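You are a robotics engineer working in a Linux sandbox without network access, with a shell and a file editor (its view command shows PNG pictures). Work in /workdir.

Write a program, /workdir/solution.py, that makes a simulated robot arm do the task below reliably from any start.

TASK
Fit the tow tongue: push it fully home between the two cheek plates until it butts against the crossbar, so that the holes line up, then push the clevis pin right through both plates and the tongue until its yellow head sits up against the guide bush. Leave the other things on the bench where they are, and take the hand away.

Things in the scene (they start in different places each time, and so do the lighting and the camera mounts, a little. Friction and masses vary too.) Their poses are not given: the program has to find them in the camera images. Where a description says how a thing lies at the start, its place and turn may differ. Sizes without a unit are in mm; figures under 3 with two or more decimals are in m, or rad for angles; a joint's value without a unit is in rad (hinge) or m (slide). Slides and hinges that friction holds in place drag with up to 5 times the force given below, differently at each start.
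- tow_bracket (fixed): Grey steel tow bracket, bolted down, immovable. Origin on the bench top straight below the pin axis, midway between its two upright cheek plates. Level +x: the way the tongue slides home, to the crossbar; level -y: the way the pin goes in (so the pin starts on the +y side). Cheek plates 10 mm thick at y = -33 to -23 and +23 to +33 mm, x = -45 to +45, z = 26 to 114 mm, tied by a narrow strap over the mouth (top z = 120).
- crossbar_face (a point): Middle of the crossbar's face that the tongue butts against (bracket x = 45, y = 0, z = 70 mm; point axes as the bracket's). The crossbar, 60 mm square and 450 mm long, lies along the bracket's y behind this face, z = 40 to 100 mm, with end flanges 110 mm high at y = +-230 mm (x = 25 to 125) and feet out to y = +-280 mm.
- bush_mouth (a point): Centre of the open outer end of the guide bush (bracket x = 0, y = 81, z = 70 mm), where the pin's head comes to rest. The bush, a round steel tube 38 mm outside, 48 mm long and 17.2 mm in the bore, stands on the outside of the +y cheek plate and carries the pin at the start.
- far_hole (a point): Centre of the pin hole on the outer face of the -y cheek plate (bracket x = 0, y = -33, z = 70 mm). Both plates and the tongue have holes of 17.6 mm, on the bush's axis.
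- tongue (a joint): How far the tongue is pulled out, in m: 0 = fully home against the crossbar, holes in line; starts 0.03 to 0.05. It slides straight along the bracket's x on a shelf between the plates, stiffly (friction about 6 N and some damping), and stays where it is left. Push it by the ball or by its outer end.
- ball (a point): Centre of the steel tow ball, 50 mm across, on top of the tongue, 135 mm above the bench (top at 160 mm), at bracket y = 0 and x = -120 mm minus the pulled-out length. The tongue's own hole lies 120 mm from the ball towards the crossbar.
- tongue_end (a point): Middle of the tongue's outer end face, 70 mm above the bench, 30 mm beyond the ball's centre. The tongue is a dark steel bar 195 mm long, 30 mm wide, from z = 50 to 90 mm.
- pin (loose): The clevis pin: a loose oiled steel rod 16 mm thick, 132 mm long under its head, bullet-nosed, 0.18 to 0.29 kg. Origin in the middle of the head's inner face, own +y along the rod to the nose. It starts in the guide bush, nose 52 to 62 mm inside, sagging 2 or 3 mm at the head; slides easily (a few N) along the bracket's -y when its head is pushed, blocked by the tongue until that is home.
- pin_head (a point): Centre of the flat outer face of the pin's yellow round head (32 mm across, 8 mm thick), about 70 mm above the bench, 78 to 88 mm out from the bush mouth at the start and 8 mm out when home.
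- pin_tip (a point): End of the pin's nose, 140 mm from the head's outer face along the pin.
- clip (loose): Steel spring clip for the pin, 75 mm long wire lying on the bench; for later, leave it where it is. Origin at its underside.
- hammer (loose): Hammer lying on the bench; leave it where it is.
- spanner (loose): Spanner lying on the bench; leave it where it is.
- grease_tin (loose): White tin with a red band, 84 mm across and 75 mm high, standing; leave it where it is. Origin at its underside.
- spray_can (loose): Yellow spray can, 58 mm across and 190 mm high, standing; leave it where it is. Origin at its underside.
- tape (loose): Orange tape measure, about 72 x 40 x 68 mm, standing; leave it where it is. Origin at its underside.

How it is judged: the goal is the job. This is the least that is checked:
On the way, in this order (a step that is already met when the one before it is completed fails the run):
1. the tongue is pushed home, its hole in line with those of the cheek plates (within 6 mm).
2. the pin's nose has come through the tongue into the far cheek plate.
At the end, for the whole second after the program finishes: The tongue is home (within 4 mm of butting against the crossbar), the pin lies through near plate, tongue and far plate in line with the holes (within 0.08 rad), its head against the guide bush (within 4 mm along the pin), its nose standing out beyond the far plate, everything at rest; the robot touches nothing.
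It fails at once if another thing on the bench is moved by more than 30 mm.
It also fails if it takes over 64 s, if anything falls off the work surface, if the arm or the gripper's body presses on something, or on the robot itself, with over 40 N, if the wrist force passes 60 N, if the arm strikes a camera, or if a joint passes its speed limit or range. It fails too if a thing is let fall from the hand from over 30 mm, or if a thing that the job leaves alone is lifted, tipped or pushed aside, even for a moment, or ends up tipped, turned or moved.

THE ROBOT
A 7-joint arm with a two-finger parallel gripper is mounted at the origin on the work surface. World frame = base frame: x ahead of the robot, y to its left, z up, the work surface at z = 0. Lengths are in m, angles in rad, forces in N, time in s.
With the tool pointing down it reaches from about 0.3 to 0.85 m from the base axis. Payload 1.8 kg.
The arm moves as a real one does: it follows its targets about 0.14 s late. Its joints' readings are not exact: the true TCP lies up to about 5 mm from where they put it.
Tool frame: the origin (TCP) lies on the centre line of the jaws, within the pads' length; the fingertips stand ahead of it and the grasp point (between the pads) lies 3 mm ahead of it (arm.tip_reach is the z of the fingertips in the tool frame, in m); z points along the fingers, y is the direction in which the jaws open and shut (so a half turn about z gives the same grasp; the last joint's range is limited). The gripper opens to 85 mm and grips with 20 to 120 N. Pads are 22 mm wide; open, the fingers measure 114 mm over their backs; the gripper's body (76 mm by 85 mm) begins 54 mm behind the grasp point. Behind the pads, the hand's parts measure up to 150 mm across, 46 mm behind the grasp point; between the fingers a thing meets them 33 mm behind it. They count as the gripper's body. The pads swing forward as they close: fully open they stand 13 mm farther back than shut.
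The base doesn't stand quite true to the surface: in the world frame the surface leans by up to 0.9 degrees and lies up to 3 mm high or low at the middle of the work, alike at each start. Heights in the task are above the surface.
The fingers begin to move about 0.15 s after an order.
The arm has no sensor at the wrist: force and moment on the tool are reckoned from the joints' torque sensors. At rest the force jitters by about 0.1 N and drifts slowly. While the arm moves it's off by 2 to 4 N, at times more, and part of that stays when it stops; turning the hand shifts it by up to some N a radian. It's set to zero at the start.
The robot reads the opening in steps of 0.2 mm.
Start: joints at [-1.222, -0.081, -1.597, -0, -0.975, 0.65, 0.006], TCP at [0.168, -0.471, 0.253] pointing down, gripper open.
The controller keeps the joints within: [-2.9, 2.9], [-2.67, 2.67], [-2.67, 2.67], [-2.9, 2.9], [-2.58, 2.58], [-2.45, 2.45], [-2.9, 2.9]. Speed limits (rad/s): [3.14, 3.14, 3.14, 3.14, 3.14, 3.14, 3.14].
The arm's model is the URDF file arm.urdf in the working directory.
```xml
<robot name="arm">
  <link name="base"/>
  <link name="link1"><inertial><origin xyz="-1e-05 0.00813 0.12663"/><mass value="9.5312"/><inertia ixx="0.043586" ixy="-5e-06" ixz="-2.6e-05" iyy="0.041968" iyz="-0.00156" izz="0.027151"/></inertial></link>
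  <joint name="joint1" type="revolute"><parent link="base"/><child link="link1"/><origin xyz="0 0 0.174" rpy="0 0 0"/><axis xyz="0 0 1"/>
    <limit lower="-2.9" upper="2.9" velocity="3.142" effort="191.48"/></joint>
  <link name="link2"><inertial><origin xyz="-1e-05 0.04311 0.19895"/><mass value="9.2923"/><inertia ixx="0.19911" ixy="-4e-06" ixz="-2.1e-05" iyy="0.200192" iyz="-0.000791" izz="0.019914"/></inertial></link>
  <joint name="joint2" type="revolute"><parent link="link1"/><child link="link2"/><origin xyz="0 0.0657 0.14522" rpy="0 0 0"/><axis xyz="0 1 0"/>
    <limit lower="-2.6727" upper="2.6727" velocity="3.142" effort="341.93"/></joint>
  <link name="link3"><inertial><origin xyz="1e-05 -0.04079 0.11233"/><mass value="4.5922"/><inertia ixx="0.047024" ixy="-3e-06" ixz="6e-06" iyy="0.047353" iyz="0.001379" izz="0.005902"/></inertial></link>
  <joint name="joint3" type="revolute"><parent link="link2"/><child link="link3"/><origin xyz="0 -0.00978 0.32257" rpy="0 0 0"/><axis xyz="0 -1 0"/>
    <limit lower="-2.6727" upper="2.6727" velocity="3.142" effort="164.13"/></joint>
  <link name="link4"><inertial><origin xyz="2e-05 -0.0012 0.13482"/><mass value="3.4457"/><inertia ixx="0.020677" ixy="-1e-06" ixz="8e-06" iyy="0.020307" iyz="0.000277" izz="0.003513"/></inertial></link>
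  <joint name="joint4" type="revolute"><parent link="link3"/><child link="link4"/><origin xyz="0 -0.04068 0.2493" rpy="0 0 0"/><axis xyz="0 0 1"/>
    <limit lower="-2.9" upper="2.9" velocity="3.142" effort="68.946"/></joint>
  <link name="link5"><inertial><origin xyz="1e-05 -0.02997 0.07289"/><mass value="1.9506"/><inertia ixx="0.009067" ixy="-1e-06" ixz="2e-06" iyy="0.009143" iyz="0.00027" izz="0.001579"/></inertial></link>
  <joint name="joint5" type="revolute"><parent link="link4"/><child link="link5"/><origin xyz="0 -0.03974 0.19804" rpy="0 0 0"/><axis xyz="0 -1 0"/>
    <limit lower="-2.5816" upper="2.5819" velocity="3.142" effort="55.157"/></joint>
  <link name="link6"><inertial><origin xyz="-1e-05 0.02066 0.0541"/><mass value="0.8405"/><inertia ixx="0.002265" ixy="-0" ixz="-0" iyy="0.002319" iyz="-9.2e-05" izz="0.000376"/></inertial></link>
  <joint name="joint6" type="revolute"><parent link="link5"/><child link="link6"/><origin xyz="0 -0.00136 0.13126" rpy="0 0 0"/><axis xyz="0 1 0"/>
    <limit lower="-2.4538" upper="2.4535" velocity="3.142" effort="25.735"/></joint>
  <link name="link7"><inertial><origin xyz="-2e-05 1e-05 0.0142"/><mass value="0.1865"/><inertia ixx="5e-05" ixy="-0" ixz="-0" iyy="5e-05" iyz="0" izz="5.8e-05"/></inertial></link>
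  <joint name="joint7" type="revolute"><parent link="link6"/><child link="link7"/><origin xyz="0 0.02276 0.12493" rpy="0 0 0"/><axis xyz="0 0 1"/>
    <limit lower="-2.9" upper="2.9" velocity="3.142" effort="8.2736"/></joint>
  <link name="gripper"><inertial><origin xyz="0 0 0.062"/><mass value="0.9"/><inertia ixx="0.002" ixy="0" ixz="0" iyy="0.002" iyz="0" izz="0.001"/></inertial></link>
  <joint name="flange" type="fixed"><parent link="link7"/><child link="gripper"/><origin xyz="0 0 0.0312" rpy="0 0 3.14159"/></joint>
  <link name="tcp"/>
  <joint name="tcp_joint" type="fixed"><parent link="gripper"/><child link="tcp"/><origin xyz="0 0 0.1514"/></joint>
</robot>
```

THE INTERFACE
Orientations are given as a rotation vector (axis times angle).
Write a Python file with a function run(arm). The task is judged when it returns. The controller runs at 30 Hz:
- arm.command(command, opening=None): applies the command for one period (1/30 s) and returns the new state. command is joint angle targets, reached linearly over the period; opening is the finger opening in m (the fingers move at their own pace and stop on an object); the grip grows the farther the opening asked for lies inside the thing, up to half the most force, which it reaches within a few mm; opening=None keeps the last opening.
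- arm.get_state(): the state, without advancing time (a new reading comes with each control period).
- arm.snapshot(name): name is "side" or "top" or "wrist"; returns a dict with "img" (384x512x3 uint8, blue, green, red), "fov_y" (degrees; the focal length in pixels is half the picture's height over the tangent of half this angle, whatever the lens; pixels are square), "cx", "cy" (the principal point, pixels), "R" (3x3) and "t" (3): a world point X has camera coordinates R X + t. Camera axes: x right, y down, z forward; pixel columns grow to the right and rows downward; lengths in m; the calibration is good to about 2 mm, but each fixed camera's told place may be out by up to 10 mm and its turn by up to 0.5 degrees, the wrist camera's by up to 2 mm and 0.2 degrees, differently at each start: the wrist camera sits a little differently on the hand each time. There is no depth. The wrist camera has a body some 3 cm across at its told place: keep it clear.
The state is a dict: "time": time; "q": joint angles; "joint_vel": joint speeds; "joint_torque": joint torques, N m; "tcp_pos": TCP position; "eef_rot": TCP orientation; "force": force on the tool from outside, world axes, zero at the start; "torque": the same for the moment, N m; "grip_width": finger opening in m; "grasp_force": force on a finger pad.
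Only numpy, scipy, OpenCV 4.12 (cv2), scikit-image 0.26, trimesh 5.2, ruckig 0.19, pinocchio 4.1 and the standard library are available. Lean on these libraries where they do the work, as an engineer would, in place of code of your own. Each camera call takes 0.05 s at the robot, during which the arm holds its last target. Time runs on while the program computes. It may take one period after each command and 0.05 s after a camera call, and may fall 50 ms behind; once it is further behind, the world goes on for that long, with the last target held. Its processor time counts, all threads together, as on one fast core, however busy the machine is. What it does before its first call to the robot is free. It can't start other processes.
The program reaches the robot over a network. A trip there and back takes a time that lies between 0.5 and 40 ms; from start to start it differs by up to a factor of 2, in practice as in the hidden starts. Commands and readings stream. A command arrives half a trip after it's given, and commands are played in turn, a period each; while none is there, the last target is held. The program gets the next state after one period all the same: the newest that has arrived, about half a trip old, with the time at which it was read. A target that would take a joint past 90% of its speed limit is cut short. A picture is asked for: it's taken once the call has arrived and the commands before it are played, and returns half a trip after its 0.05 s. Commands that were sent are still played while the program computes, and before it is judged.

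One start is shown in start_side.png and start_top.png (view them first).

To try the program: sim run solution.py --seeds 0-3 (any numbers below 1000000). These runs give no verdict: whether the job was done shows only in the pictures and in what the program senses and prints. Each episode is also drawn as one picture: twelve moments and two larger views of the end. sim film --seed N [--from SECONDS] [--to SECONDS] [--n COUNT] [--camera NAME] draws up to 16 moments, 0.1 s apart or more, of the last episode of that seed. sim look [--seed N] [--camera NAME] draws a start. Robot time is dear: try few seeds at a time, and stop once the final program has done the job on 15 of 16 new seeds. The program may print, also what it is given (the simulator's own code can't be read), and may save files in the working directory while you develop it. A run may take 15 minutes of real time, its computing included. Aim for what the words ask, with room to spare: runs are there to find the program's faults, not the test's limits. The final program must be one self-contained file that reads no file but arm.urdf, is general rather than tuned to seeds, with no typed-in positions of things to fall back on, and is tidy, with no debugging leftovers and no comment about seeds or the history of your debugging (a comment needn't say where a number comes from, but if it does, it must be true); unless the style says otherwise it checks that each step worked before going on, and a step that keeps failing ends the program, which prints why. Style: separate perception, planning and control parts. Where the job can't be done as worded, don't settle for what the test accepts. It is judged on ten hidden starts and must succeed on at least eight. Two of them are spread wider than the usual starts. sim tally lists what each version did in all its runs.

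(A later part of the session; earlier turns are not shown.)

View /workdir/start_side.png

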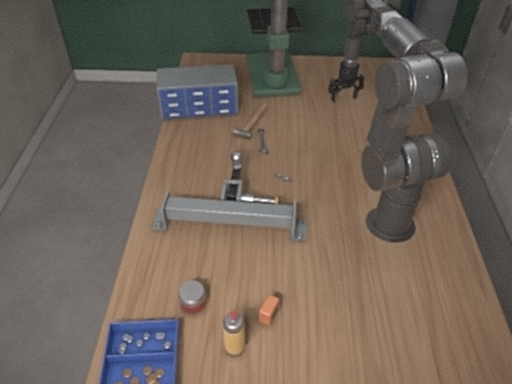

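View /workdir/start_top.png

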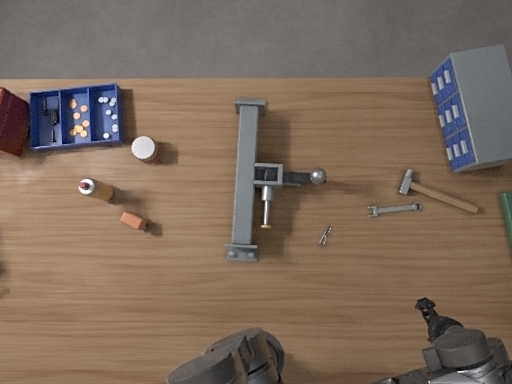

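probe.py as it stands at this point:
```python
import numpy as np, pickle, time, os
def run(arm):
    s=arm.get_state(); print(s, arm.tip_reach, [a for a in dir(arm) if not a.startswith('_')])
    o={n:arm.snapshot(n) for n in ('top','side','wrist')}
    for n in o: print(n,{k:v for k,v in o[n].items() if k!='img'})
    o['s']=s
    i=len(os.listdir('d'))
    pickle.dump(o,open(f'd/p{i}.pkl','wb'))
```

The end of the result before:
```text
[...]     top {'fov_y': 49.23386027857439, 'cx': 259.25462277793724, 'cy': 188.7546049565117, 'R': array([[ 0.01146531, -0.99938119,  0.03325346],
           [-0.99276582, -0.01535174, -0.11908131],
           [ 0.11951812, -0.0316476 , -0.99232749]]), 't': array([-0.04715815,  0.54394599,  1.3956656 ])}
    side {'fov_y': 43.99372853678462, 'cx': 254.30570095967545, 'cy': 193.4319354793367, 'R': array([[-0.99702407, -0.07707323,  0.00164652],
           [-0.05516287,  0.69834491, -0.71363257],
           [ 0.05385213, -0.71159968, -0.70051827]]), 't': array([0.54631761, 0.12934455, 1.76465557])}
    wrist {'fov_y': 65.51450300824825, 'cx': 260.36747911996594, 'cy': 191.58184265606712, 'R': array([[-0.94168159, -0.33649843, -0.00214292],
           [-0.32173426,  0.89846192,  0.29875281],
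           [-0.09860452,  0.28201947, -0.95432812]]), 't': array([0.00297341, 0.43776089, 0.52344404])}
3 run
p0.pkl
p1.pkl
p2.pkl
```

```bash
cd /workdir; cat > t.py <<'E'
import pickle,numpy as np,cv2,pinocchio as pin
from scipy.spatial.transform import Rotation as Ro
np.set_printoptions(precision=4,suppress=True)
m=pin.buildModelFromUrdf('arm.urdf');d=m.createData()
for i in range(3):
    o=pickle.load(open(f'd/p{i}.pkl','rb'));s=o['s']
    Rt=Ro.from_rotvec(s['eef_rot']).as_matrix()
    w=o['wrist'];C=-w['R'].T@w['t']
    print(Rt.T@(C-s['tcp_pos']));print(Rt.T@w['R'].T)
    for n in('top','side'):print(n,-o[n]['R'].T@o[n]['t'])
    pin.framesForwardKinematics(m,d,s['q']);print(d.oMf[m.getFrameId('tcp')].translation,s['tcp_pos'])
print(Rt, pin.computeGeneralizedGravity(m,d,s['q']))
o=pickle.load(open(f'd/p2.pkl','rb'))
a=cv2.resize(o['top']['img'][70:250,120:290],None,fx=5,fy=5,interpolation=cv2.INTER_CUBIC)
b=cv2.resize(o['side']['img'][120:300,140:330],None,fx=5,fy=5,interpolation=cv2.INTER_CUBIC)
cv2.imwrite('m.png',np.hstack([a,b]))
E
python t.py
```

View /workdir/m.png

```text
[ 0.0745 -0.0021 -0.1192]
[[ 0.0005 -0.9567 -0.2912]
 [ 1.      0.0007 -0.0007]
 [ 0.0009 -0.2912  0.9567]]
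top [ 0.3823 -0.0213  1.4217]
side [0.4593 1.1873 1.2889]
[ 0.1681 -0.4695  0.2502] [ 0.1681 -0.4695  0.2502]
[ 0.0745 -0.0021 -0.1192]
[[ 0.0004 -0.9567 -0.2911]
 [ 1.      0.0007 -0.0007]
 [ 0.0009 -0.2911  0.9567]]
top [ 0.359  -0.0093  1.4401]
side [0.4586 1.2017 1.3047]
[ 0.1681 -0.4695  0.2501] [ 0.1681 -0.4695  0.2501]
[ 0.0745 -0.0021 -0.1192]
[[ 0.0004 -0.9567 -0.2911]
 [ 1.      0.0007 -0.0007]
 [ 0.0009 -0.2911  0.9567]]
top [0.3737 0.0054 1.4513]
side [0.4568 1.2075 1.3276]
[ 0.1681 -0.4695  0.2501] [ 0.1681 -0.4695  0.2501]
[[ 0.3361 -0.9418 -0.0015]
 [-0.9418 -0.3361  0.008 ]
 [-0.008  -0.0013 -1.    ]] [  0.     -33.1089  37.3203  -1.7287   2.3012   0.0209  -0.    ]
```

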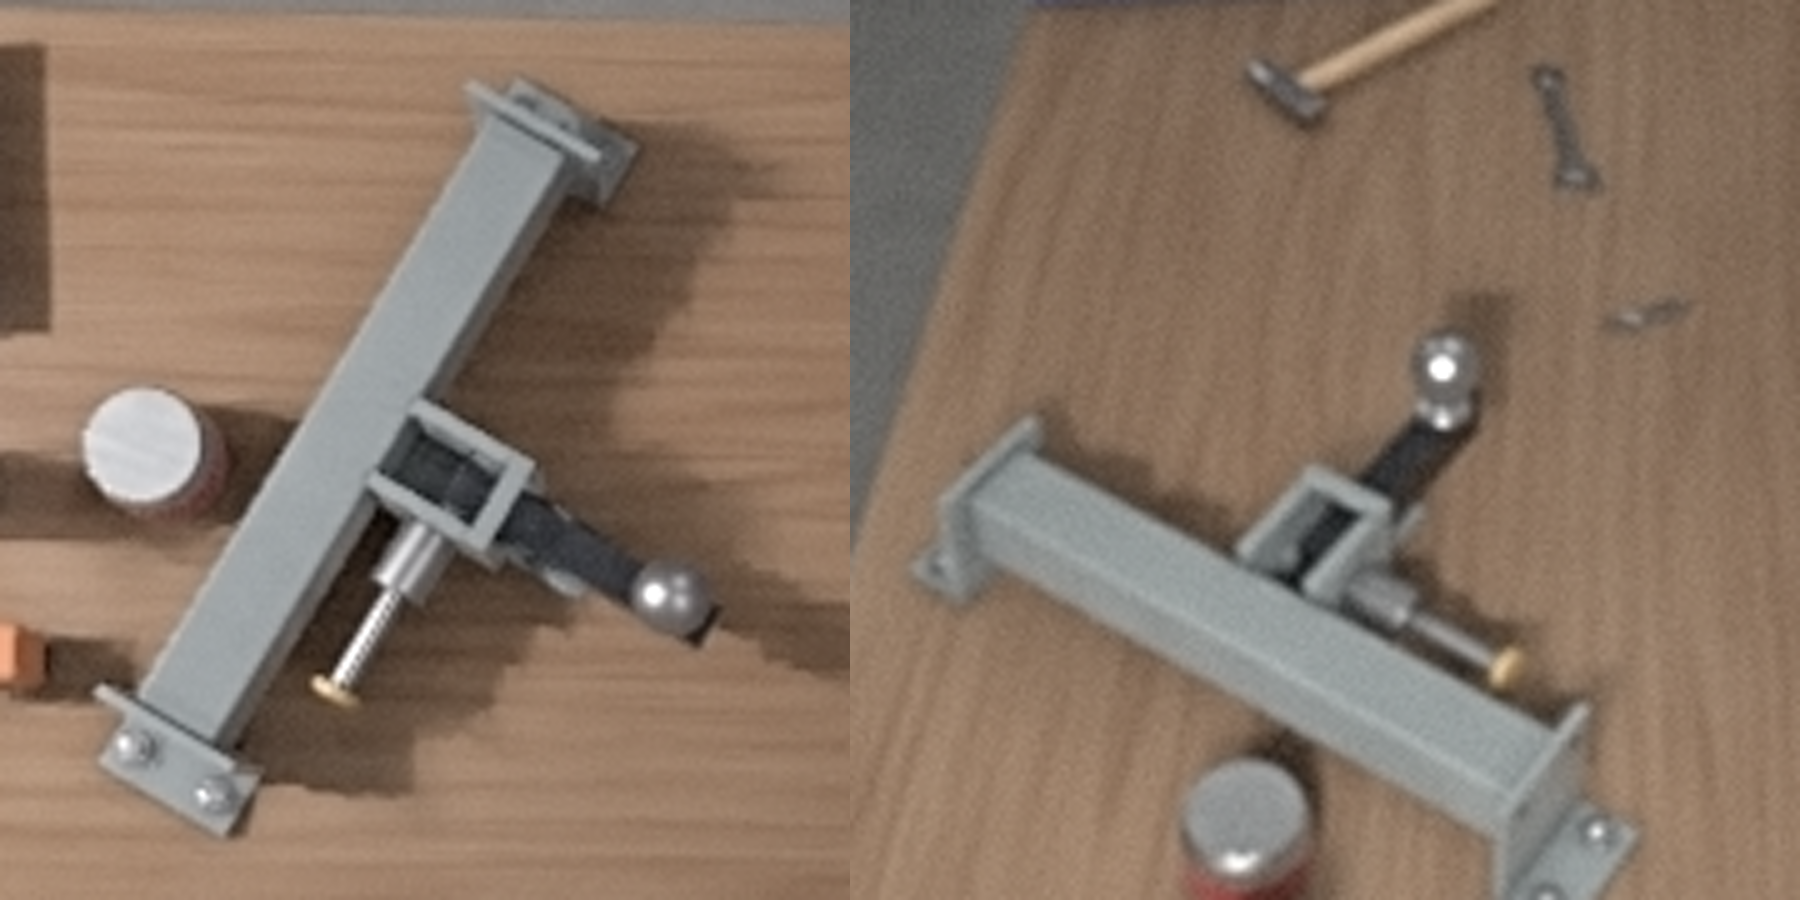

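```bash
cd /workdir; cat > coarse.py <<'E'
import numpy as np, cv2
def rot_z(a):
    c,s=np.cos(a),np.sin(a); return np.array([[c,-s,0],[s,c,0],[0,0,1.]])
class View:
    def __init__(self, shot):
        self.img=shot['img']; self.R=np.asarray(shot['R']); self.t=np.asarray(shot['t'])
        self.f=self.img.shape[0]/2/np.tan(np.radians(shot['fov_y'])/2)
        self.c=np.array([shot['cx'],shot['cy']]); self.eye=-self.R.T@self.t
    def project(self,X):
        p=X@self.R.T+self.t
        return self.f*p[...,:2]/p[...,2:]+self.c
def search(view):
    cell=0.004
    xs=np.arange(0.0,1.15,cell); ys=np.arange(-0.8,0.8,cell)
    g=np.stack(np.broadcast_arrays(xs[None,:],ys[:,None],0.095),-1)
    uv=view.project(g).astype(np.float32)
    im=cv2.GaussianBlur(view.img,(0,0),0.8).astype(np.float32)
    warm=(im[...,2]-im[...,0])/(im[...,2]+im[...,0]+10)
    grey=np.clip(1-np.abs(warm)/0.2,0,1).astype(np.float32)
    plan=cv2.remap(grey,uv[...,0],uv[...,1],cv2.INTER_LINEAR,borderMode=cv2.BORDER_REPLICATE)
    rects=[(45,105,-230,230),(25,125,-255,-225),(25,125,225,255),(-45,45,-33,33),(-185,-45,-15,15),(-19,19,33,81),(-8,8,81,155)]
    n=80; res=[]
    for yaw in np.radians(np.arange(0,360,4)):
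        m=np.zeros((2*n+1,2*n+1),np.uint8)
        for x0,x1,y0,y1 in rects:
            p=np.array([[x0,y0],[x1,y0],[x1,y1],[x0,y1]])*1e-3@rot_z(yaw)[:2,:2].T/cell+n
            cv2.fillConvexPoly(m,np.round(p*16).astype(np.int32),1,shift=4)
        ring=cv2.dilate(m,cv2.getStructuringElement(cv2.MORPH_ELLIPSE,(15,15)))-m
        k=(m/m.sum()-ring/ring.sum()).astype(np.float32)
        _,v,_,at=cv2.minMaxLoc(cv2.matchTemplate(plan,k,cv2.TM_CCORR))
        res.append((v,xs[at[0]+n],ys[at[1]+n],yaw))
    res.sort(reverse=True)
    return res
if __name__=='__main__':
    import pickle,time
    for i in range(8):
        o=pickle.load(open(f'd/p{min(i,2)}.pkl','rb'))['top']
        if i>2:o['img']=cv2.imread(f'pics/look_{i+1}.png')
        t=time.process_time();r=search(View(o));b=r[0]
        alt=[x for x in r if abs((x[3]-b[3]+np.pi)%(2*np.pi)-np.pi)>.5][0]
        print(np.round(b,3),np.degrees(b[3]).round(),np.round(alt,3),time.process_time()-t)
E
python coarse.py
```

```text
[0.709 0.62  0.032 1.676] 96.0 [0.491 0.596 0.18  4.817] 0.281343883
[0.599 0.624 0.144 1.536] 88.0 [0.469 0.62  0.292 4.677] 0.265763638
[0.66  0.608 0.12  1.047] 60.0 [0.431 0.684 0.248 4.189] 0.3038819669999999
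[0.662 0.66  0.116 1.536] 88.0 [0.516 0.652 0.264 4.677] 0.275700356
[0.634 0.588 0.076 1.047] 60.0 [0.429 0.66  0.208 4.189] 0.27082881599999986
[0.599 0.596 0.048 1.257] 72.0 [0.397 0.64  0.188 4.398] 0.2931442329999998
[ 0.63   0.6   -0.012  1.257] 72.0 [0.413 0.644 0.132 4.398] 0.25227342299999966
[0.655 0.564 0.016 1.117] 64.0 [0.442 0.612 0.16  4.328] 0.28467996799999984
```

```bash
cd /workdir; cat > ctl.py <<'E'
import numpy as np, pinocchio as pin
from scipy.spatial.transform import Rotation, Slerp
DT=1/30
class Kin:
    LIM=np.array([2.9,2.67,2.67,2.9,2.58,2.45,2.9])-0.08
    def __init__(s):
        s.m=pin.buildModelFromUrdf('arm.urdf'); s.d=s.m.createData(); s.f=s.m.getFrameId('tcp')
    def fk(s,q):
        pin.framesForwardKinematics(s.m,s.d,q); T=s.d.oMf[s.f]
        return T.translation.copy(),T.rotation.copy()
    def ik(s,p,R,q):
        q=q.copy()
        for _ in range(50):
            p0,R0=s.fk(q); e=np.r_[p-p0,pin.log3(R@R0.T)]
            if np.linalg.norm(e)<1e-5: return q
            J=pin.computeFrameJacobian(s.m,s.d,q,s.f,pin.LOCAL_WORLD_ALIGNED)
            q=np.clip(q+J.T@np.linalg.solve(J@J.T+1e-5*np.eye(6),e),-s.LIM,s.LIM)
        raise RuntimeError('ik')
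def down(a):
    c,s=np.cos(a),np.sin(a); return np.array([[c,s,0],[s,-c,0],[0,0,-1.]])
class Robot:
    def __init__(s,arm):
        s.arm=arm; s.k=Kin(); s.s=arm.get_state(); s.q=np.array(s.s['q']); s.log=[]
    def send(s,q,o=None):
        s.q=q; s.s=s.arm.command(q,o); s.log.append((q,s.s))
    def hold(s,T,o=None):
        for _ in range(round(T/DT)): s.send(s.q,o)
    def line(s,p,R,T,o=None):
        p0,R0=s.k.fk(s.q); w=pin.log3(R@R0.T); n=round(T/DT)
        for u in np.arange(1,n+1)/n:
            u=u**3*(10-15*u+6*u*u)
            s.send(s.k.ik(p0+u*(p-p0),pin.exp3(u*w)@R0,s.q),o)
E
cat coarse.py | sed '/^if __name__/,$d' > probe.py; cat ctl.py >> probe.py; cat >> probe.py <<'E'
import pickle,os
def run(arm):
    r=Robot(arm); shots={'top':arm.snapshot('top'),'side':arm.snapshot('side')}
    _,x,y,yaw=search(View(shots['top']))[0]
    W=lambda *p: np.array([x,y,0])+rot_z(yaw)@np.array(p)
    r.line(np.array([.35,-.35,.34]),down(-.8),1.5,0.0)
    for name,p,a,T in [('B',W(-.05,.11,.28),yaw-np.pi/2,2.5),('A',W(-.10,.04,.28),yaw,2.),('A2',W(-.14,0,.22),yaw,1.2),('B2',W(0,.15,.2),yaw-np.pi/2,2.5)]:
        r.line(p,down(a),T); r.hold(.6)
        shots[name]=arm.snapshot('wrist'); shots[name]['s']=r.s
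        print(name,(r.s['tcp_pos']-p).round(4),(r.s['q']-r.q).round(4),r.q.round(2),r.s['force'].round(1))
    i=len(os.listdir('d'))
    pickle.dump(dict(shots=shots,log=r.log,c=(x,y,yaw)),open(f'd/v{i}.pkl','wb'))
E
sim run probe.py --seeds 1-2; python -c "
import pickle,cv2,numpy as np
im=[pickle.load(open(f'd/v{i}.pkl','rb'))['shots'] for i in (3,4)]
cv2.imwrite('m.png',cv2.resize(np.vstack([np.hstack([s[k]['img'] for k in ks]) for s in im for ks in (('A','B'),('A2','B2'))]),None,fx=1.3,fy=1.3,interpolation=cv2.INTER_CUBIC))"
```

View /workdir/m.png

```text
seed 1: ran (13.93 s, 0.12 s of it while the program computed)
  peaks (forces smoothed over 0.04 s; joint_speed as a share of its limit): {'wrist_N': 0.91, 'joint_speed': 0.49}
  printed:
    B [-0.     -0.0002  0.    ] [-0.0002 -0.0001 -0.0001 -0.0003 -0.0001 -0.      0.    ] [ 0.19 -0.03 -1.5   0.   -0.97  0.71  0.23] [ 1.3  6.7 -0.8]
    A [-0.0001 -0.0001 -0.0004] [-0.      0.0007 -0.     -0.0003 -0.0001  0.      0.    ] [ 0.08  0.14 -1.33 -0.   -0.9   0.77 -1.45] [-4.5 10.3  0.4]
    A2 [ 0.0001 -0.0001  0.0001] [ 0.0001  0.0001  0.0002 -0.0003 -0.      0.     -0.    ] [ 0.01  0.26 -1.32 -0.   -0.83  0.73 -1.52] [-5.1 11.2  0.5]
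    B2 [ 0.0002 -0.0001  0.    ] [-0.      0.      0.0001 -0.0003  0.0002 -0.      0.    ] [ 0.31 -0.06 -1.69  0.   -0.95  0.57  0.35] [2.8 5.8 1.1]
seed 2: ran (14.0 s, 0.12 s of it while the program computed)
  peaks (forces smoothed over 0.04 s; joint_speed as a share of its limit): {'wrist_N': 0.91, 'joint_speed': 0.51}
  printed:
    B [-0.     -0.0002  0.    ] [-0.0002 -0.0001 -0.0001 -0.0003 -0.0001 -0.      0.    ] [ 0.27 -0.07 -1.54  0.   -0.99  0.69  0.79] [2.5 1.3 1.6]
    A [-0.     -0.0001 -0.0001] [ 0.      0.0002 -0.     -0.0003 -0.     -0.      0.    ] [ 0.11 -0.01 -1.48 -0.   -0.96  0.71 -0.94] [-3.6  3.   0.4]
    A2 [ 0.0001 -0.      0.0003] [ 0.0002 -0.0003  0.0001 -0.0003  0.      0.     -0.    ] [ 0.    0.04 -1.55 -0.   -0.91  0.64 -1.04] [-1.3  1.8 -0.2]
    B2 [-0.0003 -0.0003 -0.0006] [-0.     -0.     -0.0011 -0.0003  0.0001 -0.0002  0.    ] [ 0.39 -0.01 -1.64  0.   -0.92  0.59  0.92] [ 1.4 -0.2 -0.5]
seed 1 drawn, picture: /workdir/pics/film_5_1.png
seed 2 drawn, picture: /workdir/pics/film_5_2.png
2 run
```

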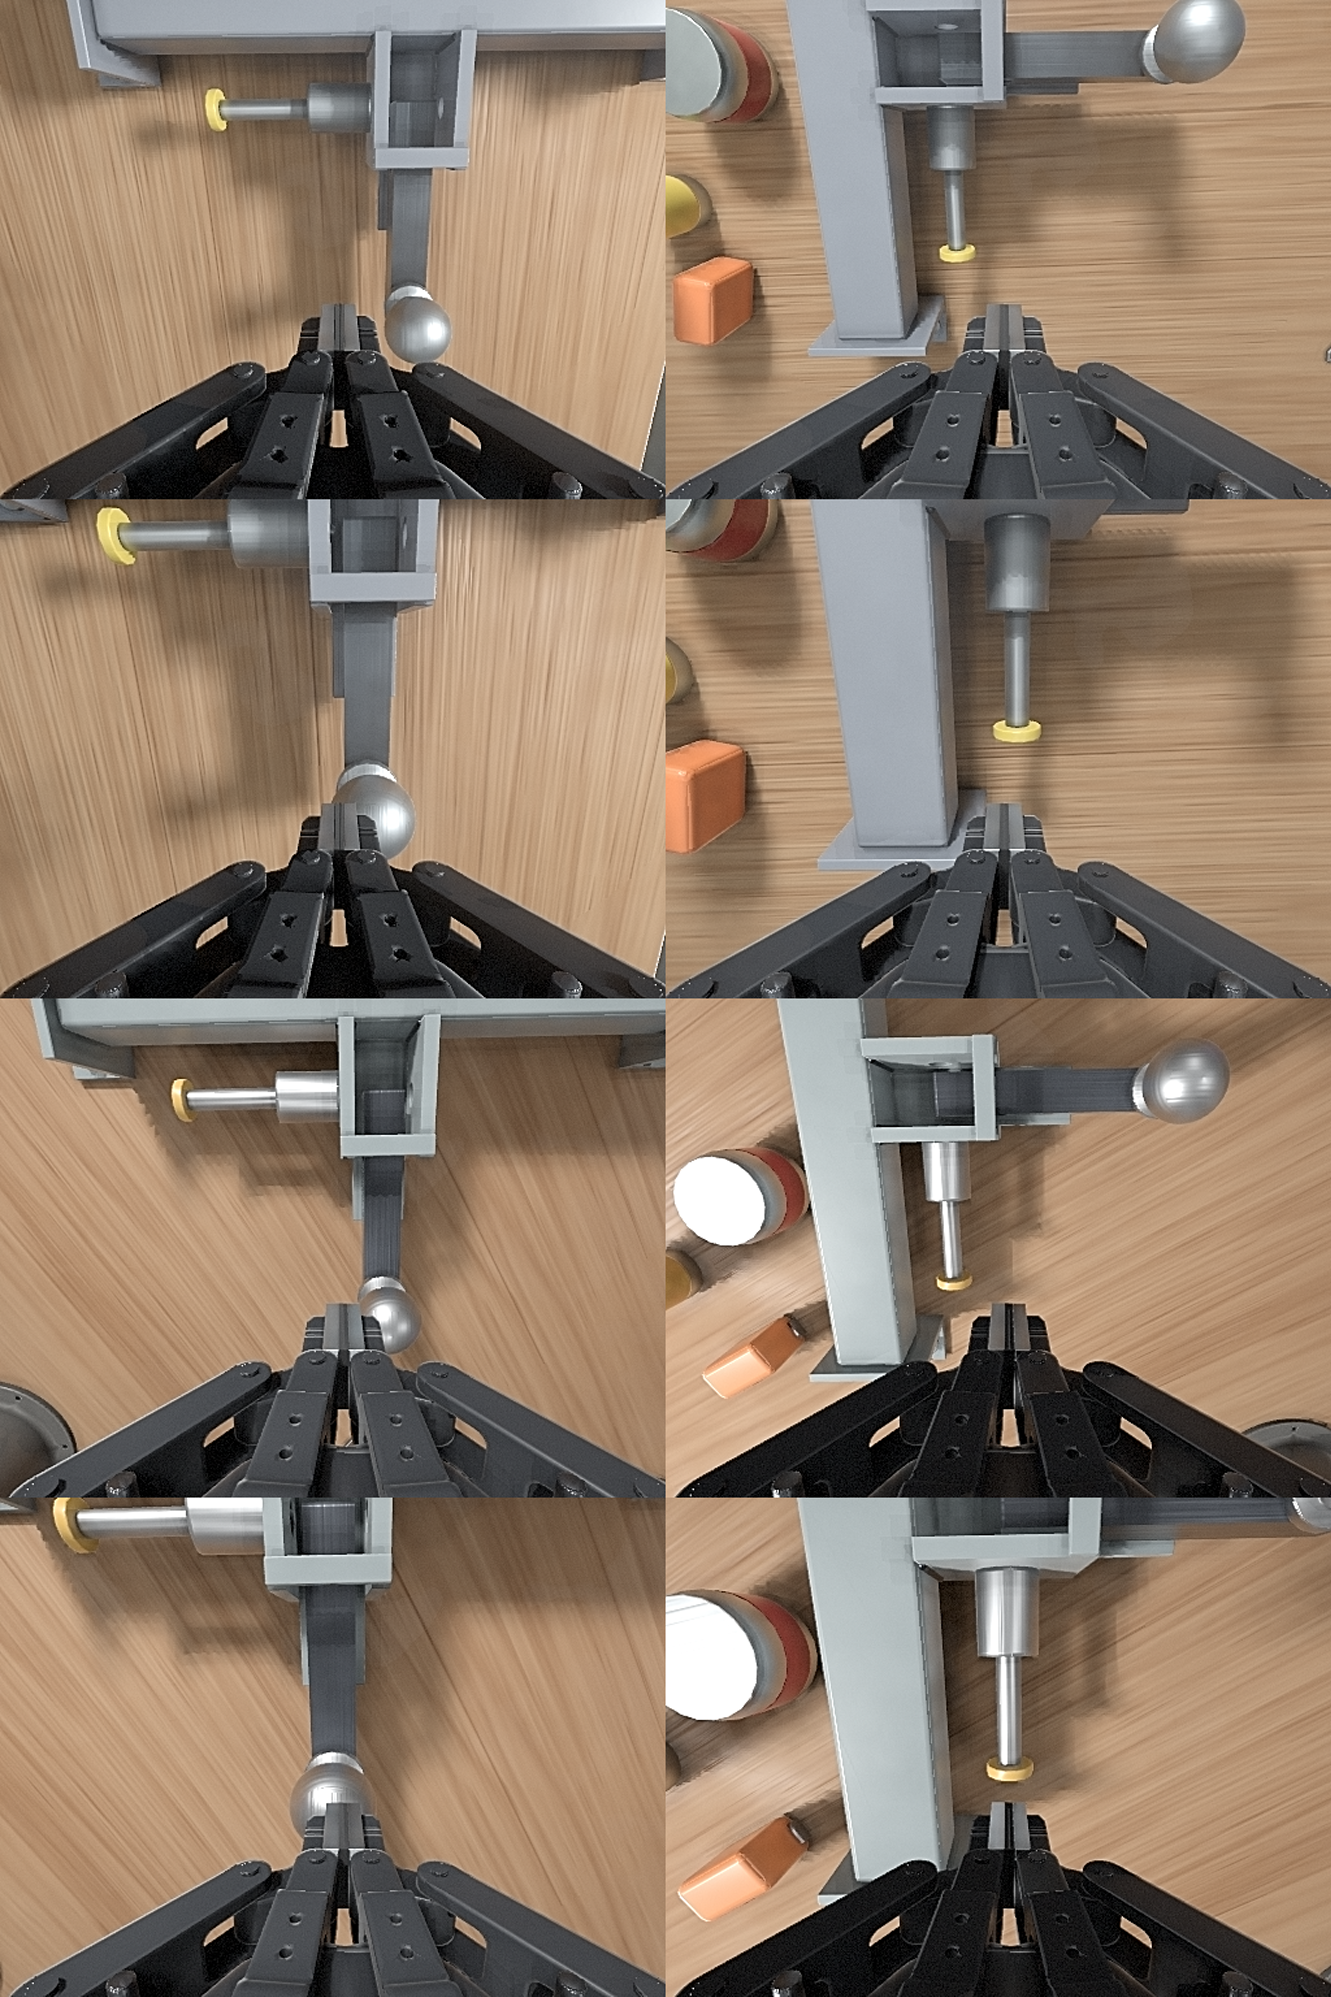

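```bash
cd /workdir; cat > fine.py <<'E'
import numpy as np, cv2
from scipy.optimize import least_squares
from scipy.spatial.transform import Rotation
from coarse import rot_z
MM=1e-3
K1=0.0
class View:
    def __init__(self, shot):
        self.img=shot['img']; self.R=np.asarray(shot['R']); self.t=np.asarray(shot['t'])
        self.f=self.img.shape[0]/2/np.tan(np.radians(shot['fov_y'])/2)
        self.c=np.array([shot['cx'],shot['cy']]); self.eye=-self.R.T@self.t
        im=cv2.GaussianBlur(self.img.astype(np.float32),(0,0),0.9)
        b,g,r=cv2.split(im)
        feat=cv2.merge([np.log((b+g+r)/3+20), 4*(r-b)/(r+b+20)])
        self.grad=np.dstack([cv2.Sobel(feat,-1,1,0,scale=1/8),cv2.Sobel(feat,-1,0,1,scale=1/8)])
    def project(self,X,k1=None):
        p=X@self.R.T+self.t
        p=p[...,:2]/p[...,2:]
        p=p*(1+(K1 if k1 is None else k1)*np.minimum((p*p).sum(-1,keepdims=True),1.2))
        return self.f*p+self.c
    def clear(self,uv):
        u,v=uv[...,0],uv[...,1]
        return (u>4)&(u<507)&(v>4)&(v<np.minimum(379,np.where(np.abs(u-self.c[0])<45,226,np.maximum(265,230+.45*np.abs(u-self.c[0])))))
    def edge(self,uv,n):
        uv=uv.astype(np.float32)
        g=cv2.remap(self.grad,uv[...,0],uv[...,1],cv2.INTER_LINEAR)
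        n=n[:,None,:]
        a=np.hypot(g[...,0]*n[...,0]+g[...,2]*n[...,1],g[...,1]*n[...,0]+g[...,3]*n[...,1])
        b=np.hypot(g[...,0]*n[...,1]-g[...,2]*n[...,0],g[...,1]*n[...,1]-g[...,3]*n[...,0])
        return np.maximum(a-b,0)
# state: x y z yaw roll pitch pull out
FIX,TON,PIN=0,1,2
def place(s,P,part):
    P=P.copy(); P[part==TON,0]-=s[6]; 
    m=part==PIN
    P[m,1]+=s[7]; P[m,2]-=0.022*(P[m,1]-0.05)
    return P@frame(s).T+s[:3]
def frame(s): return rot_z(s[3])@Rotation.from_rotvec([s[4],s[5],0]).as_matrix()
BOX=[(FIX,(45,-225,40),(105,225,100)),(FIX,(-45,23,26),(45,33,114)),(FIX,(-45,-33,26),(45,-23,114)),(FIX,(-45,-33,114),(-33,33,120)),
(FIX,(25,225,0),(125,235,110)),(FIX,(25,-235,0),(125,-225,110)),(TON,(-150,-15,50),(45,15,90)),(FIX,(-14,33,56),(14,81,84)),(TON,(-138,-18,90),(-102,18,155))]
def outline(s,view):
    eye=frame(s).T@(view.eye-s[:3])/MM
    out=[]
    def seg(part,a,b,step=5):
        a,b=np.array(a,float),np.array(b,float); L=np.linalg.norm(b-a); n=max(int(L/step),2)
        P=a+(np.arange(n)[:,None]+.5)/n*(b-a); out.append((P,np.tile((b-a)/L,(n,1)),np.full(n,part)))
    def arc(part,c,r,u,v,ang):
        co,si=np.cos(ang)[:,None],np.sin(ang)[:,None]
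        out.append((c+r*(co*u+si*v),co*v-si*u,np.full(len(ang),part)))
    def rod(part,r,y0,y1,step=4):
        d=np.array([eye[0],eye[2]-70]); a0=np.arctan2(d[1],d[0]); h=np.arccos(r/np.linalg.norm(d))
        for a in (a0-h,a0+h):
            x,z=r*np.cos(a),70+r*np.sin(a); seg(part,(x,y0,z),(x,y1,z),step)
        return a0,h
    X,Z=np.eye(3)[0],np.eye(3)[2]
    for x in (45,105): seg(FIX,(x,-220,100),(x,220,100),10)
    seg(FIX,(45,-220,40),(45,220,40),10)
    for sg in (-1,1):
        for y in (23,33): seg(FIX,(-30,sg*y,114),(43,sg*y,114),4)
        seg(FIX,(25,sg*235,110),(125,sg*235,110),8)
        seg(FIX,(25,sg*225,110),(125,sg*225,110),8)
        seg(TON,(-100,sg*15,90),(40,sg*15,90))
    seg(FIX,(-45,-33,120),(-45,33,120),3); seg(FIX,(-33,-23,120),(-33,23,120),3)
    a0,h=rod(FIX,19,36,80)
    arc(FIX,np.array([0,81,70]),19,X,Z,a0+np.linspace(-.8,.8,12)*h)
    if s[7]>.015: rod(PIN,8,84-s[7]/MM,78)
    a0,h=rod(PIN,16,82,88)
    for y in (81,89): arc(PIN,np.array([0,y,70]),16,X,Z,a0+np.linspace(-.8,.8,14)*h)
    c=np.array([-120,0,135.]); d=eye+X*s[6]/MM-c; D=np.linalg.norm(d); d/=D
    u=np.cross(d,X); u/=np.linalg.norm(u)
    arc(TON,c+d*625/D,25*np.sqrt(1-625/D**2),u,np.cross(d,u),np.linspace(0,2*np.pi,48,endpoint=False))
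    P,T,part=(np.concatenate(a) for a in zip(*out))
    Q=P.copy(); Q[part==TON,0]-=s[6]/MM; Q[part==PIN,1]+=s[7]/MM
    ray=eye-Q; ray[np.abs(ray)<1e-6]=1e-6; vis=np.ones(len(P),bool)
    for p,lo,hi in BOX:
        sh=X*s[6]/MM*(p==TON)
        t0,t1=(np.array(lo)-sh+.5-Q)/ray,(np.array(hi)-sh-.5-Q)/ray
        near,far=np.minimum(t0,t1).max(1),np.maximum(t0,t1).min(1)
        vis&=~((near<far)&(far>0))
    P=P*MM
    uv=view.project(place(s,P,part)); t=view.project(place(s,P+T*MM,part))-uv
    n=np.c_[-t[:,1],t[:,0]]/np.linalg.norm(t,axis=1,keepdims=True)
    vis&=view.clear(uv)
    return P[vis],part[vis],uv[vis],n[vis]
def score(view,W,n):
    uv=view.project(W)
    e=view.edge(uv,n)
    return (e/(e+.08)*view.clear(uv)).mean(0)
def scan_pose(s,view):
    g=np.arange(-.04,.0401,.0025); off=np.stack(np.meshgrid(g,g,[0.]),-1).reshape(-1,3); best=[]
    P,part,_,n=outline(s,view); m=part==FIX
    for da in np.radians(np.arange(-4,4.1,1)):
        t=s.copy(); t[3]+=da
        sc=score(view,place(t,P[m],part[m])[:,None]+off,n[m]); t[:3]+=off[sc.argmax()]; best.append((sc.max(),t))
    return max(best,key=lambda b:b[0])[1]
def scan_slide(s,views,which,vals):
    i=5+which; tot=[]
    for v in vals:
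        t=s.copy(); t[i]=v; e=[]
        for view in views:
            P,part,uv,n=outline(t,view); m=(part==which)
            if m.any(): e.append(view.edge(uv[m][:,None],n[m])[:,0])
        e=np.concatenate(e); tot.append((e/(e+.08)).mean())
    t=s.copy(); t[i]=vals[np.argmax(tot)]; return t
def refine(s,views,fitk=False):
    k=K1
    for reach in (5,4,3,2,2):
        M=[]
        for view in views:
            P,part,uv,n=outline(s,view); d=np.arange(-reach,reach+.01,.25)
            uv=view.project(place(s,P,part),k)
            e=view.edge(uv[:,None]+d[:,None]*n[:,None],n); j=(e*np.exp(-.5*(d/reach)**2*.5)).argmax(1); st=e[np.arange(len(j)),j]
            ok=(st>.025)&(j>0)&(j<len(d)-1)
            M.append((view,P[ok],part[ok],(uv+d[j][:,None]*n)[ok],n[ok],np.sqrt(st/(st+.08))[ok],ok.mean()))
        s0=s.copy()
        def res(z):
            r=[w*((v.project(place(z,P,part),z[8] if fitk else k)-uv)*n).sum(1) for v,P,part,uv,n,w,_ in M]
            return np.concatenate(r+[z[4:6]/.01,(z[6:8]-s0[6:8])/.02,[z[8]]])
        o=least_squares(res,np.r_[s,k],loss='soft_l1',f_scale=.5,x_scale='jac',max_nfev=8); s=o.x[:8]; k=o.x[8] if fitk else k
    return s,k,np.sqrt(np.mean(o.fun**2)),[round(m[-1],2) for m in M]
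def draw(s,view,z=2.5):
    im=cv2.resize(view.img,None,fx=z,fy=z,interpolation=cv2.INTER_CUBIC)
    P,part,uv,n=outline(s,view)
    for p,a in zip(uv,part): cv2.circle(im,tuple(np.round(((p+.5)*z-.5)*4).astype(int)),5,[(0,0,255),(0,255,0),(255,0,0)][a],-1,shift=2)
    return im
if __name__=='__main__':
    import pickle,time
    np.set_printoptions(precision=1,suppress=True,linewidth=150)
    ims=[]
    for i in (3,4):
        o=pickle.load(open(f'd/v{i}.pkl','rb')); x,y,yaw=o['c']
        V={k:View(o['shots'][k]) for k in ('A','B','A2','B2')}
        s=np.array([x,y,0,yaw,0,0,.04,.075]); print(s*1e3)
        t=time.process_time()
        s=scan_pose(s,V['A']); print(s*1e3)
        s=scan_slide(s,[V['A'],V['B']],TON,np.arange(0,.065,.002)); s=scan_slide(s,[V['A'],V['B']],PIN,np.arange(0.05,.1,.002)); print(s*1e3,time.process_time()-t)
        for ks in (['A'],['B'],['A2'],['B2'],['A','B'],list(V)):
            for fk in (0,1):
                r=refine(s,[V[k] for k in ks],fk); print(ks,r[0]*1e3,round(r[1],3),round(r[2],2),r[3])
        r=refine(s,[V['A'],V['B']])[0]
        ims.append(np.hstack([draw(r,V[k],2) for k in 'AB']))
    cv2.imwrite('m.png',np.vstack(ims))
E
python fine.py
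```

View /workdir/m.png

```text
[ 624.   144.     0.  1535.9    0.     0.    40.    75. ]
[ 639.   136.5    0.  1553.3    0.     0.    40.    75. ]
[ 639.   136.5    0.  1553.3    0.     0.    38.    70. ] 0.819612228
['A'] [ 638.2  136.2   -0.8 1547.5    5.4    3.8   42.8   70.1] 0.0 0.45 [np.float64(0.92)]
['A'] [ 638.2  136.1   -1.  1547.4    5.4    4.7   42.8   70.2] 0.001 0.45 [np.float64(0.92)]
['B'] [ 639.7  139.4   -2.4 1547.9    8.4   11.1   43.1   70.1] 0.0 0.46 [np.float64(0.92)]
['B'] [ 639.6  139.5   -2.9 1548.1    9.3   10.3   43.2   70.2] 0.003 0.46 [np.float64(0.92)]
['A2'] [ 639.9  132.5    1.6 1542.5  -12.4   42.5   35.6   70.9] 0.0 0.61 [np.float64(0.77)]
['A2'] [ 639.1  138.3    5.2 1543.2   -3.1   -0.9   36.2   73.1] -0.054 0.49 [np.float64(0.81)]
['B2'] [ 639.8  138.9   -2.9 1546.2    2.9    0.8   38.    70.1] 0.0 0.49 [np.float64(0.94)]
['B2'] [ 641.7  139.4    3.7 1549.5  -12.7   -1.7   38.    69.5] -0.079 0.42 [np.float64(0.94)]
['A', 'B'] [ 638.4  136.     0.  1545.3   10.9   25.6   40.1   69.2] 0.0 0.78 [np.float64(0.85), np.float64(0.82)]
['A', 'B'] [ 638.5  136.    -0.3 1544.8   10.3   25.7   40.3   69.1] 0.002 0.78 [np.float64(0.85), np.float64(0.83)]
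['A', 'B', 'A2', 'B2'] [ 638.9  137.4   -1.  1541.8    7.3   14.2   41.2   69. ] 0.0 0.75 [np.float64(0.78), np.float64(0.86), np.float64(0.76), np.float64(0.94)]
['A', 'B', 'A2', 'B2'] [ 640.5  139.2    1.5 1547.    -9.9   -3.5   43.9   69.1] -0.034 0.75 [np.float64(0.87), np.float64(0.74), np.float64(0.82), np.float64(0.94)]
[ 608.   120.     0.  1047.2    0.     0.    40.    75. ]
[ 600.5  125.     0.  1064.7    0.     0.    40.    75. ]
[ 600.5  125.     0.  1064.7    0.     0.    50.    72. ] 0.9779429839999998
['A'] [ 600.8  122.3    4.8 1067.4  -15.6   32.3   50.9   70.9] 0.0 0.55 [np.float64(0.93)]
['A'] [ 600.6  121.4    2.7 1065.3  -17.4   36.8   50.6   71.5] 0.016 0.55 [np.float64(0.94)]
['B'] [ 598.6  124.7   -0.1 1068.8    7.8   35.9   51.5   71. ] 0.0 0.66 [np.float64(0.9)]
['B'] [ 599.4  123.5    4.6 1069.8   -1.2   39.5   50.5   70.2] -0.032 0.65 [np.float64(0.9)]
['A2'] [ 599.7  121.6   -0.2 1066.1   -2.3   39.4   51.9   72.1] 0.0 0.51 [np.float64(0.86)]
['A2'] [ 599.8  121.1   -1.1 1066.8   -5.4   42.5   52.    72.1] 0.009 0.52 [np.float64(0.85)]
['B2'] [ 599.6  125.5   -3.7 1069.1    7.3   16.3   47.    73. ] 0.0 0.58 [np.float64(0.92)]
['B2'] [ 600.2  121.6    5.  1066.6  -15.4   57.1   23.3   71.6] -0.051 0.72 [np.float64(0.93)]
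['A', 'B'] [ 599.8  123.1    2.7 1068.5   -7.2   39.4   50.3   71. ] 0.0 0.72 [np.float64(0.97), np.float64(0.88)]
['A', 'B'] [ 600.1  123.3    4.9 1070.    -9.4   36.5   49.9   70.5] -0.011 0.69 [np.float64(0.96), np.float64(0.89)]
['A', 'B', 'A2', 'B2'] [ 600.   125.5   -2.5 1071.7    4.4   13.9   54.9   72.4] 0.0 0.69 [np.float64(0.93), np.float64(0.84), np.float64(0.82), np.float64(0.91)]
['A', 'B', 'A2', 'B2'] [ 600.   125.8   -0.8 1072.7    7.1   12.    54.5   72. ] -0.013 0.67 [np.float64(0.9), np.float64(0.85), np.float64(0.84), np.float64(0.85)]
```

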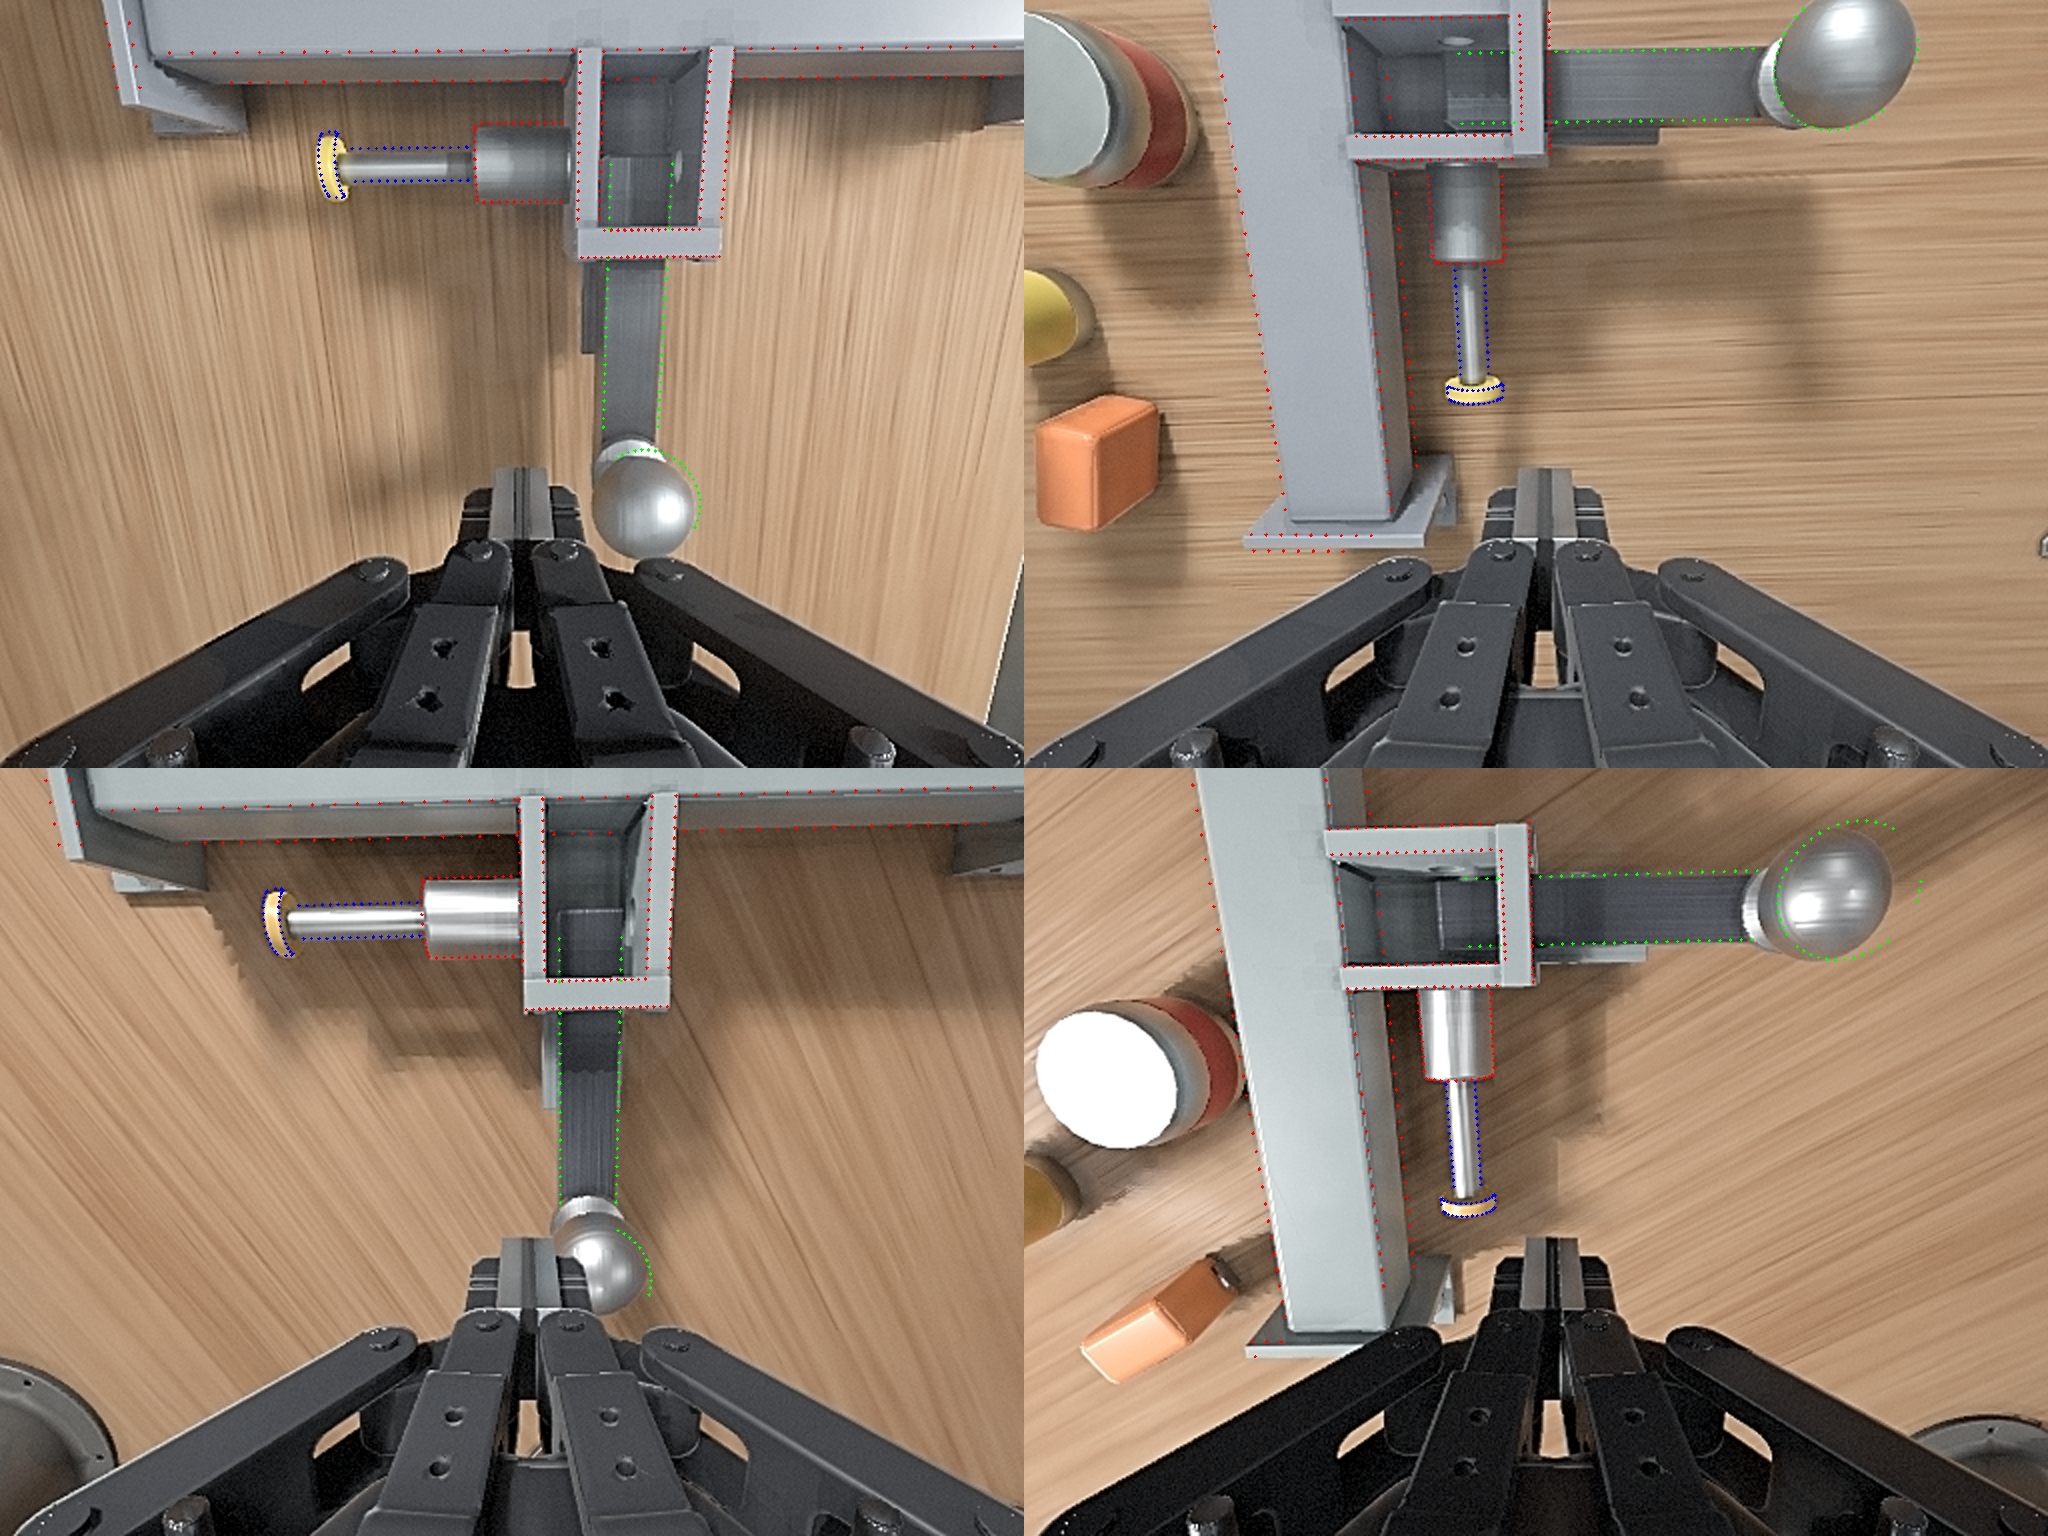

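```bash
cd /workdir; python - <<'E'
s=open('fine.py').read()
s=s.replace("    seg(FIX,(-45,-33,120)","    seg(TON,(45,-14,90),(45,14,90),2)\n    seg(FIX,(-45,-33,120)")
s=s.replace("seg(TON,(-100,sg*15,90),(40,sg*15,90))","seg(FIX,(-95,sg*15,90),(-10,sg*15,90))")
s=s.replace("seg(FIX,(-33,-23,120),(-33,23,120),3)","seg(FIX,(SX,-23,120),(SX,23,120),3)").replace("K1=0.0","K1=0.0;SX=-33;FY=225;FT=10")
s=s.replace("sg*235","sg*(FY+FT)").replace("sg*225","sg*FY").replace("(5,4,3,2,2)","(6,5,4,3,3,2,2)").replace("z[4:6]/.01","z[4:6]/.004").replace("max_nfev=8","max_nfev=20")
open('fine.py','w').write(s)
E
cat > t.py <<'E'
import fine,pickle,numpy as np
from fine import *
np.set_printoptions(precision=1,suppress=True,linewidth=150)
D=[]
for i,s in ((3,[.639,.1375,0,1.547,0,0,.043,.07]),(4,[.600,.124,0,1.068,0,0,.043,.071])):
    o=pickle.load(open(f'd/v{i}.pkl','rb'))
    V={k:View(o['shots'][k]) for k in ('A','B','A2','B2')}
    D.append((np.array(s),V))
def test(pr=False):
    sc=[]
    for s,V in D:
        s=scan_slide(s,[V['A'],V['B']],TON,np.arange(0,.065,.002))
        for k,v in V.items():
            r=refine(s,[v]); P,part,uv,n=outline(r[0],v); e=v.edge(uv[:,None],n)
            sc.append([r[2],(e/(e+.08)).mean()])
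            if pr:print(k,r[0]*1e3,round(r[2],2))
    return np.mean(sc,0).round(4).tolist()
for k in (0,-.02,-.04,-.06,-.08,-.1): fine.K1=k; print(k,test())
fine.K1=-.05
for k in (-33,-32,-31,-30,-29): fine.SX=k; print(k,test())
fine.SX=-31
for k in ((225,10),(225,8),(226,8),(227,6)): fine.FY,fine.FT=k; print(k,test())
fine.FY,fine.FT=225,10
test(True)
for s,V in D:
    s=scan_slide(s,[V['A'],V['B']],TON,np.arange(0,.065,.002))
    for k,v in V.items(): print(k,refine(s,[v],True)[1])
E
python t.py
```

```text
0 [0.6177, 0.5544]
-0.02 [0.6053, 0.5495]
-0.04 [0.6125, 0.5362]
-0.06 [0.6264, 0.5243]
-0.08 [0.6085, 0.5085]
-0.1 [0.6347, 0.497]
-33 [0.6125, 0.5287]
-32 [0.6563, 0.5456]
-31 [0.6157, 0.5527]
-30 [0.6141, 0.5519]
-29 [0.6014, 0.5391]
(225, 10) [0.6157, 0.5527]
(225, 8) [0.6135, 0.5528]
(226, 8) [0.6188, 0.5531]
(227, 6) [0.6177, 0.5524]
A [ 639.3  138.7    3.2 1555.6   -5.8   -1.9   43.9   70.8] 0.58
B [ 641.3  139.2    3.1 1553.7   -1.1   16.5   43.5   69.5] 0.55
A2 [ 638.9  138.3    5.  1543.4   -0.8   -1.    42.6   65.7] 0.48
B2 [ 640.5  139.1    0.6 1547.8   -1.3    0.2   42.    69.6] 0.43
A [ 604.3  125.1    5.3 1074.2  -29.1    0.9   44.2   74.2] 0.7
B [ 600.5  124.3    4.9 1072.5   -3.6   30.1   43.2   70.7] 0.72
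A2 [ 601.9  126.2    6.  1065.1    1.4    0.    43.7   66.7] 0.48
B2 [ 599.7  123.1    3.2 1068.7   -1.9   45.3   43.8   71.4] 0.98
A -0.003937090203616357
B -0.004232950296509898
A2 -0.043407378355348636
B2 -0.061609137091676876
A 0.015535298531322475
B -0.0305897631936312
A2 -0.003956153431844046
B2 -0.05569673409992897
```

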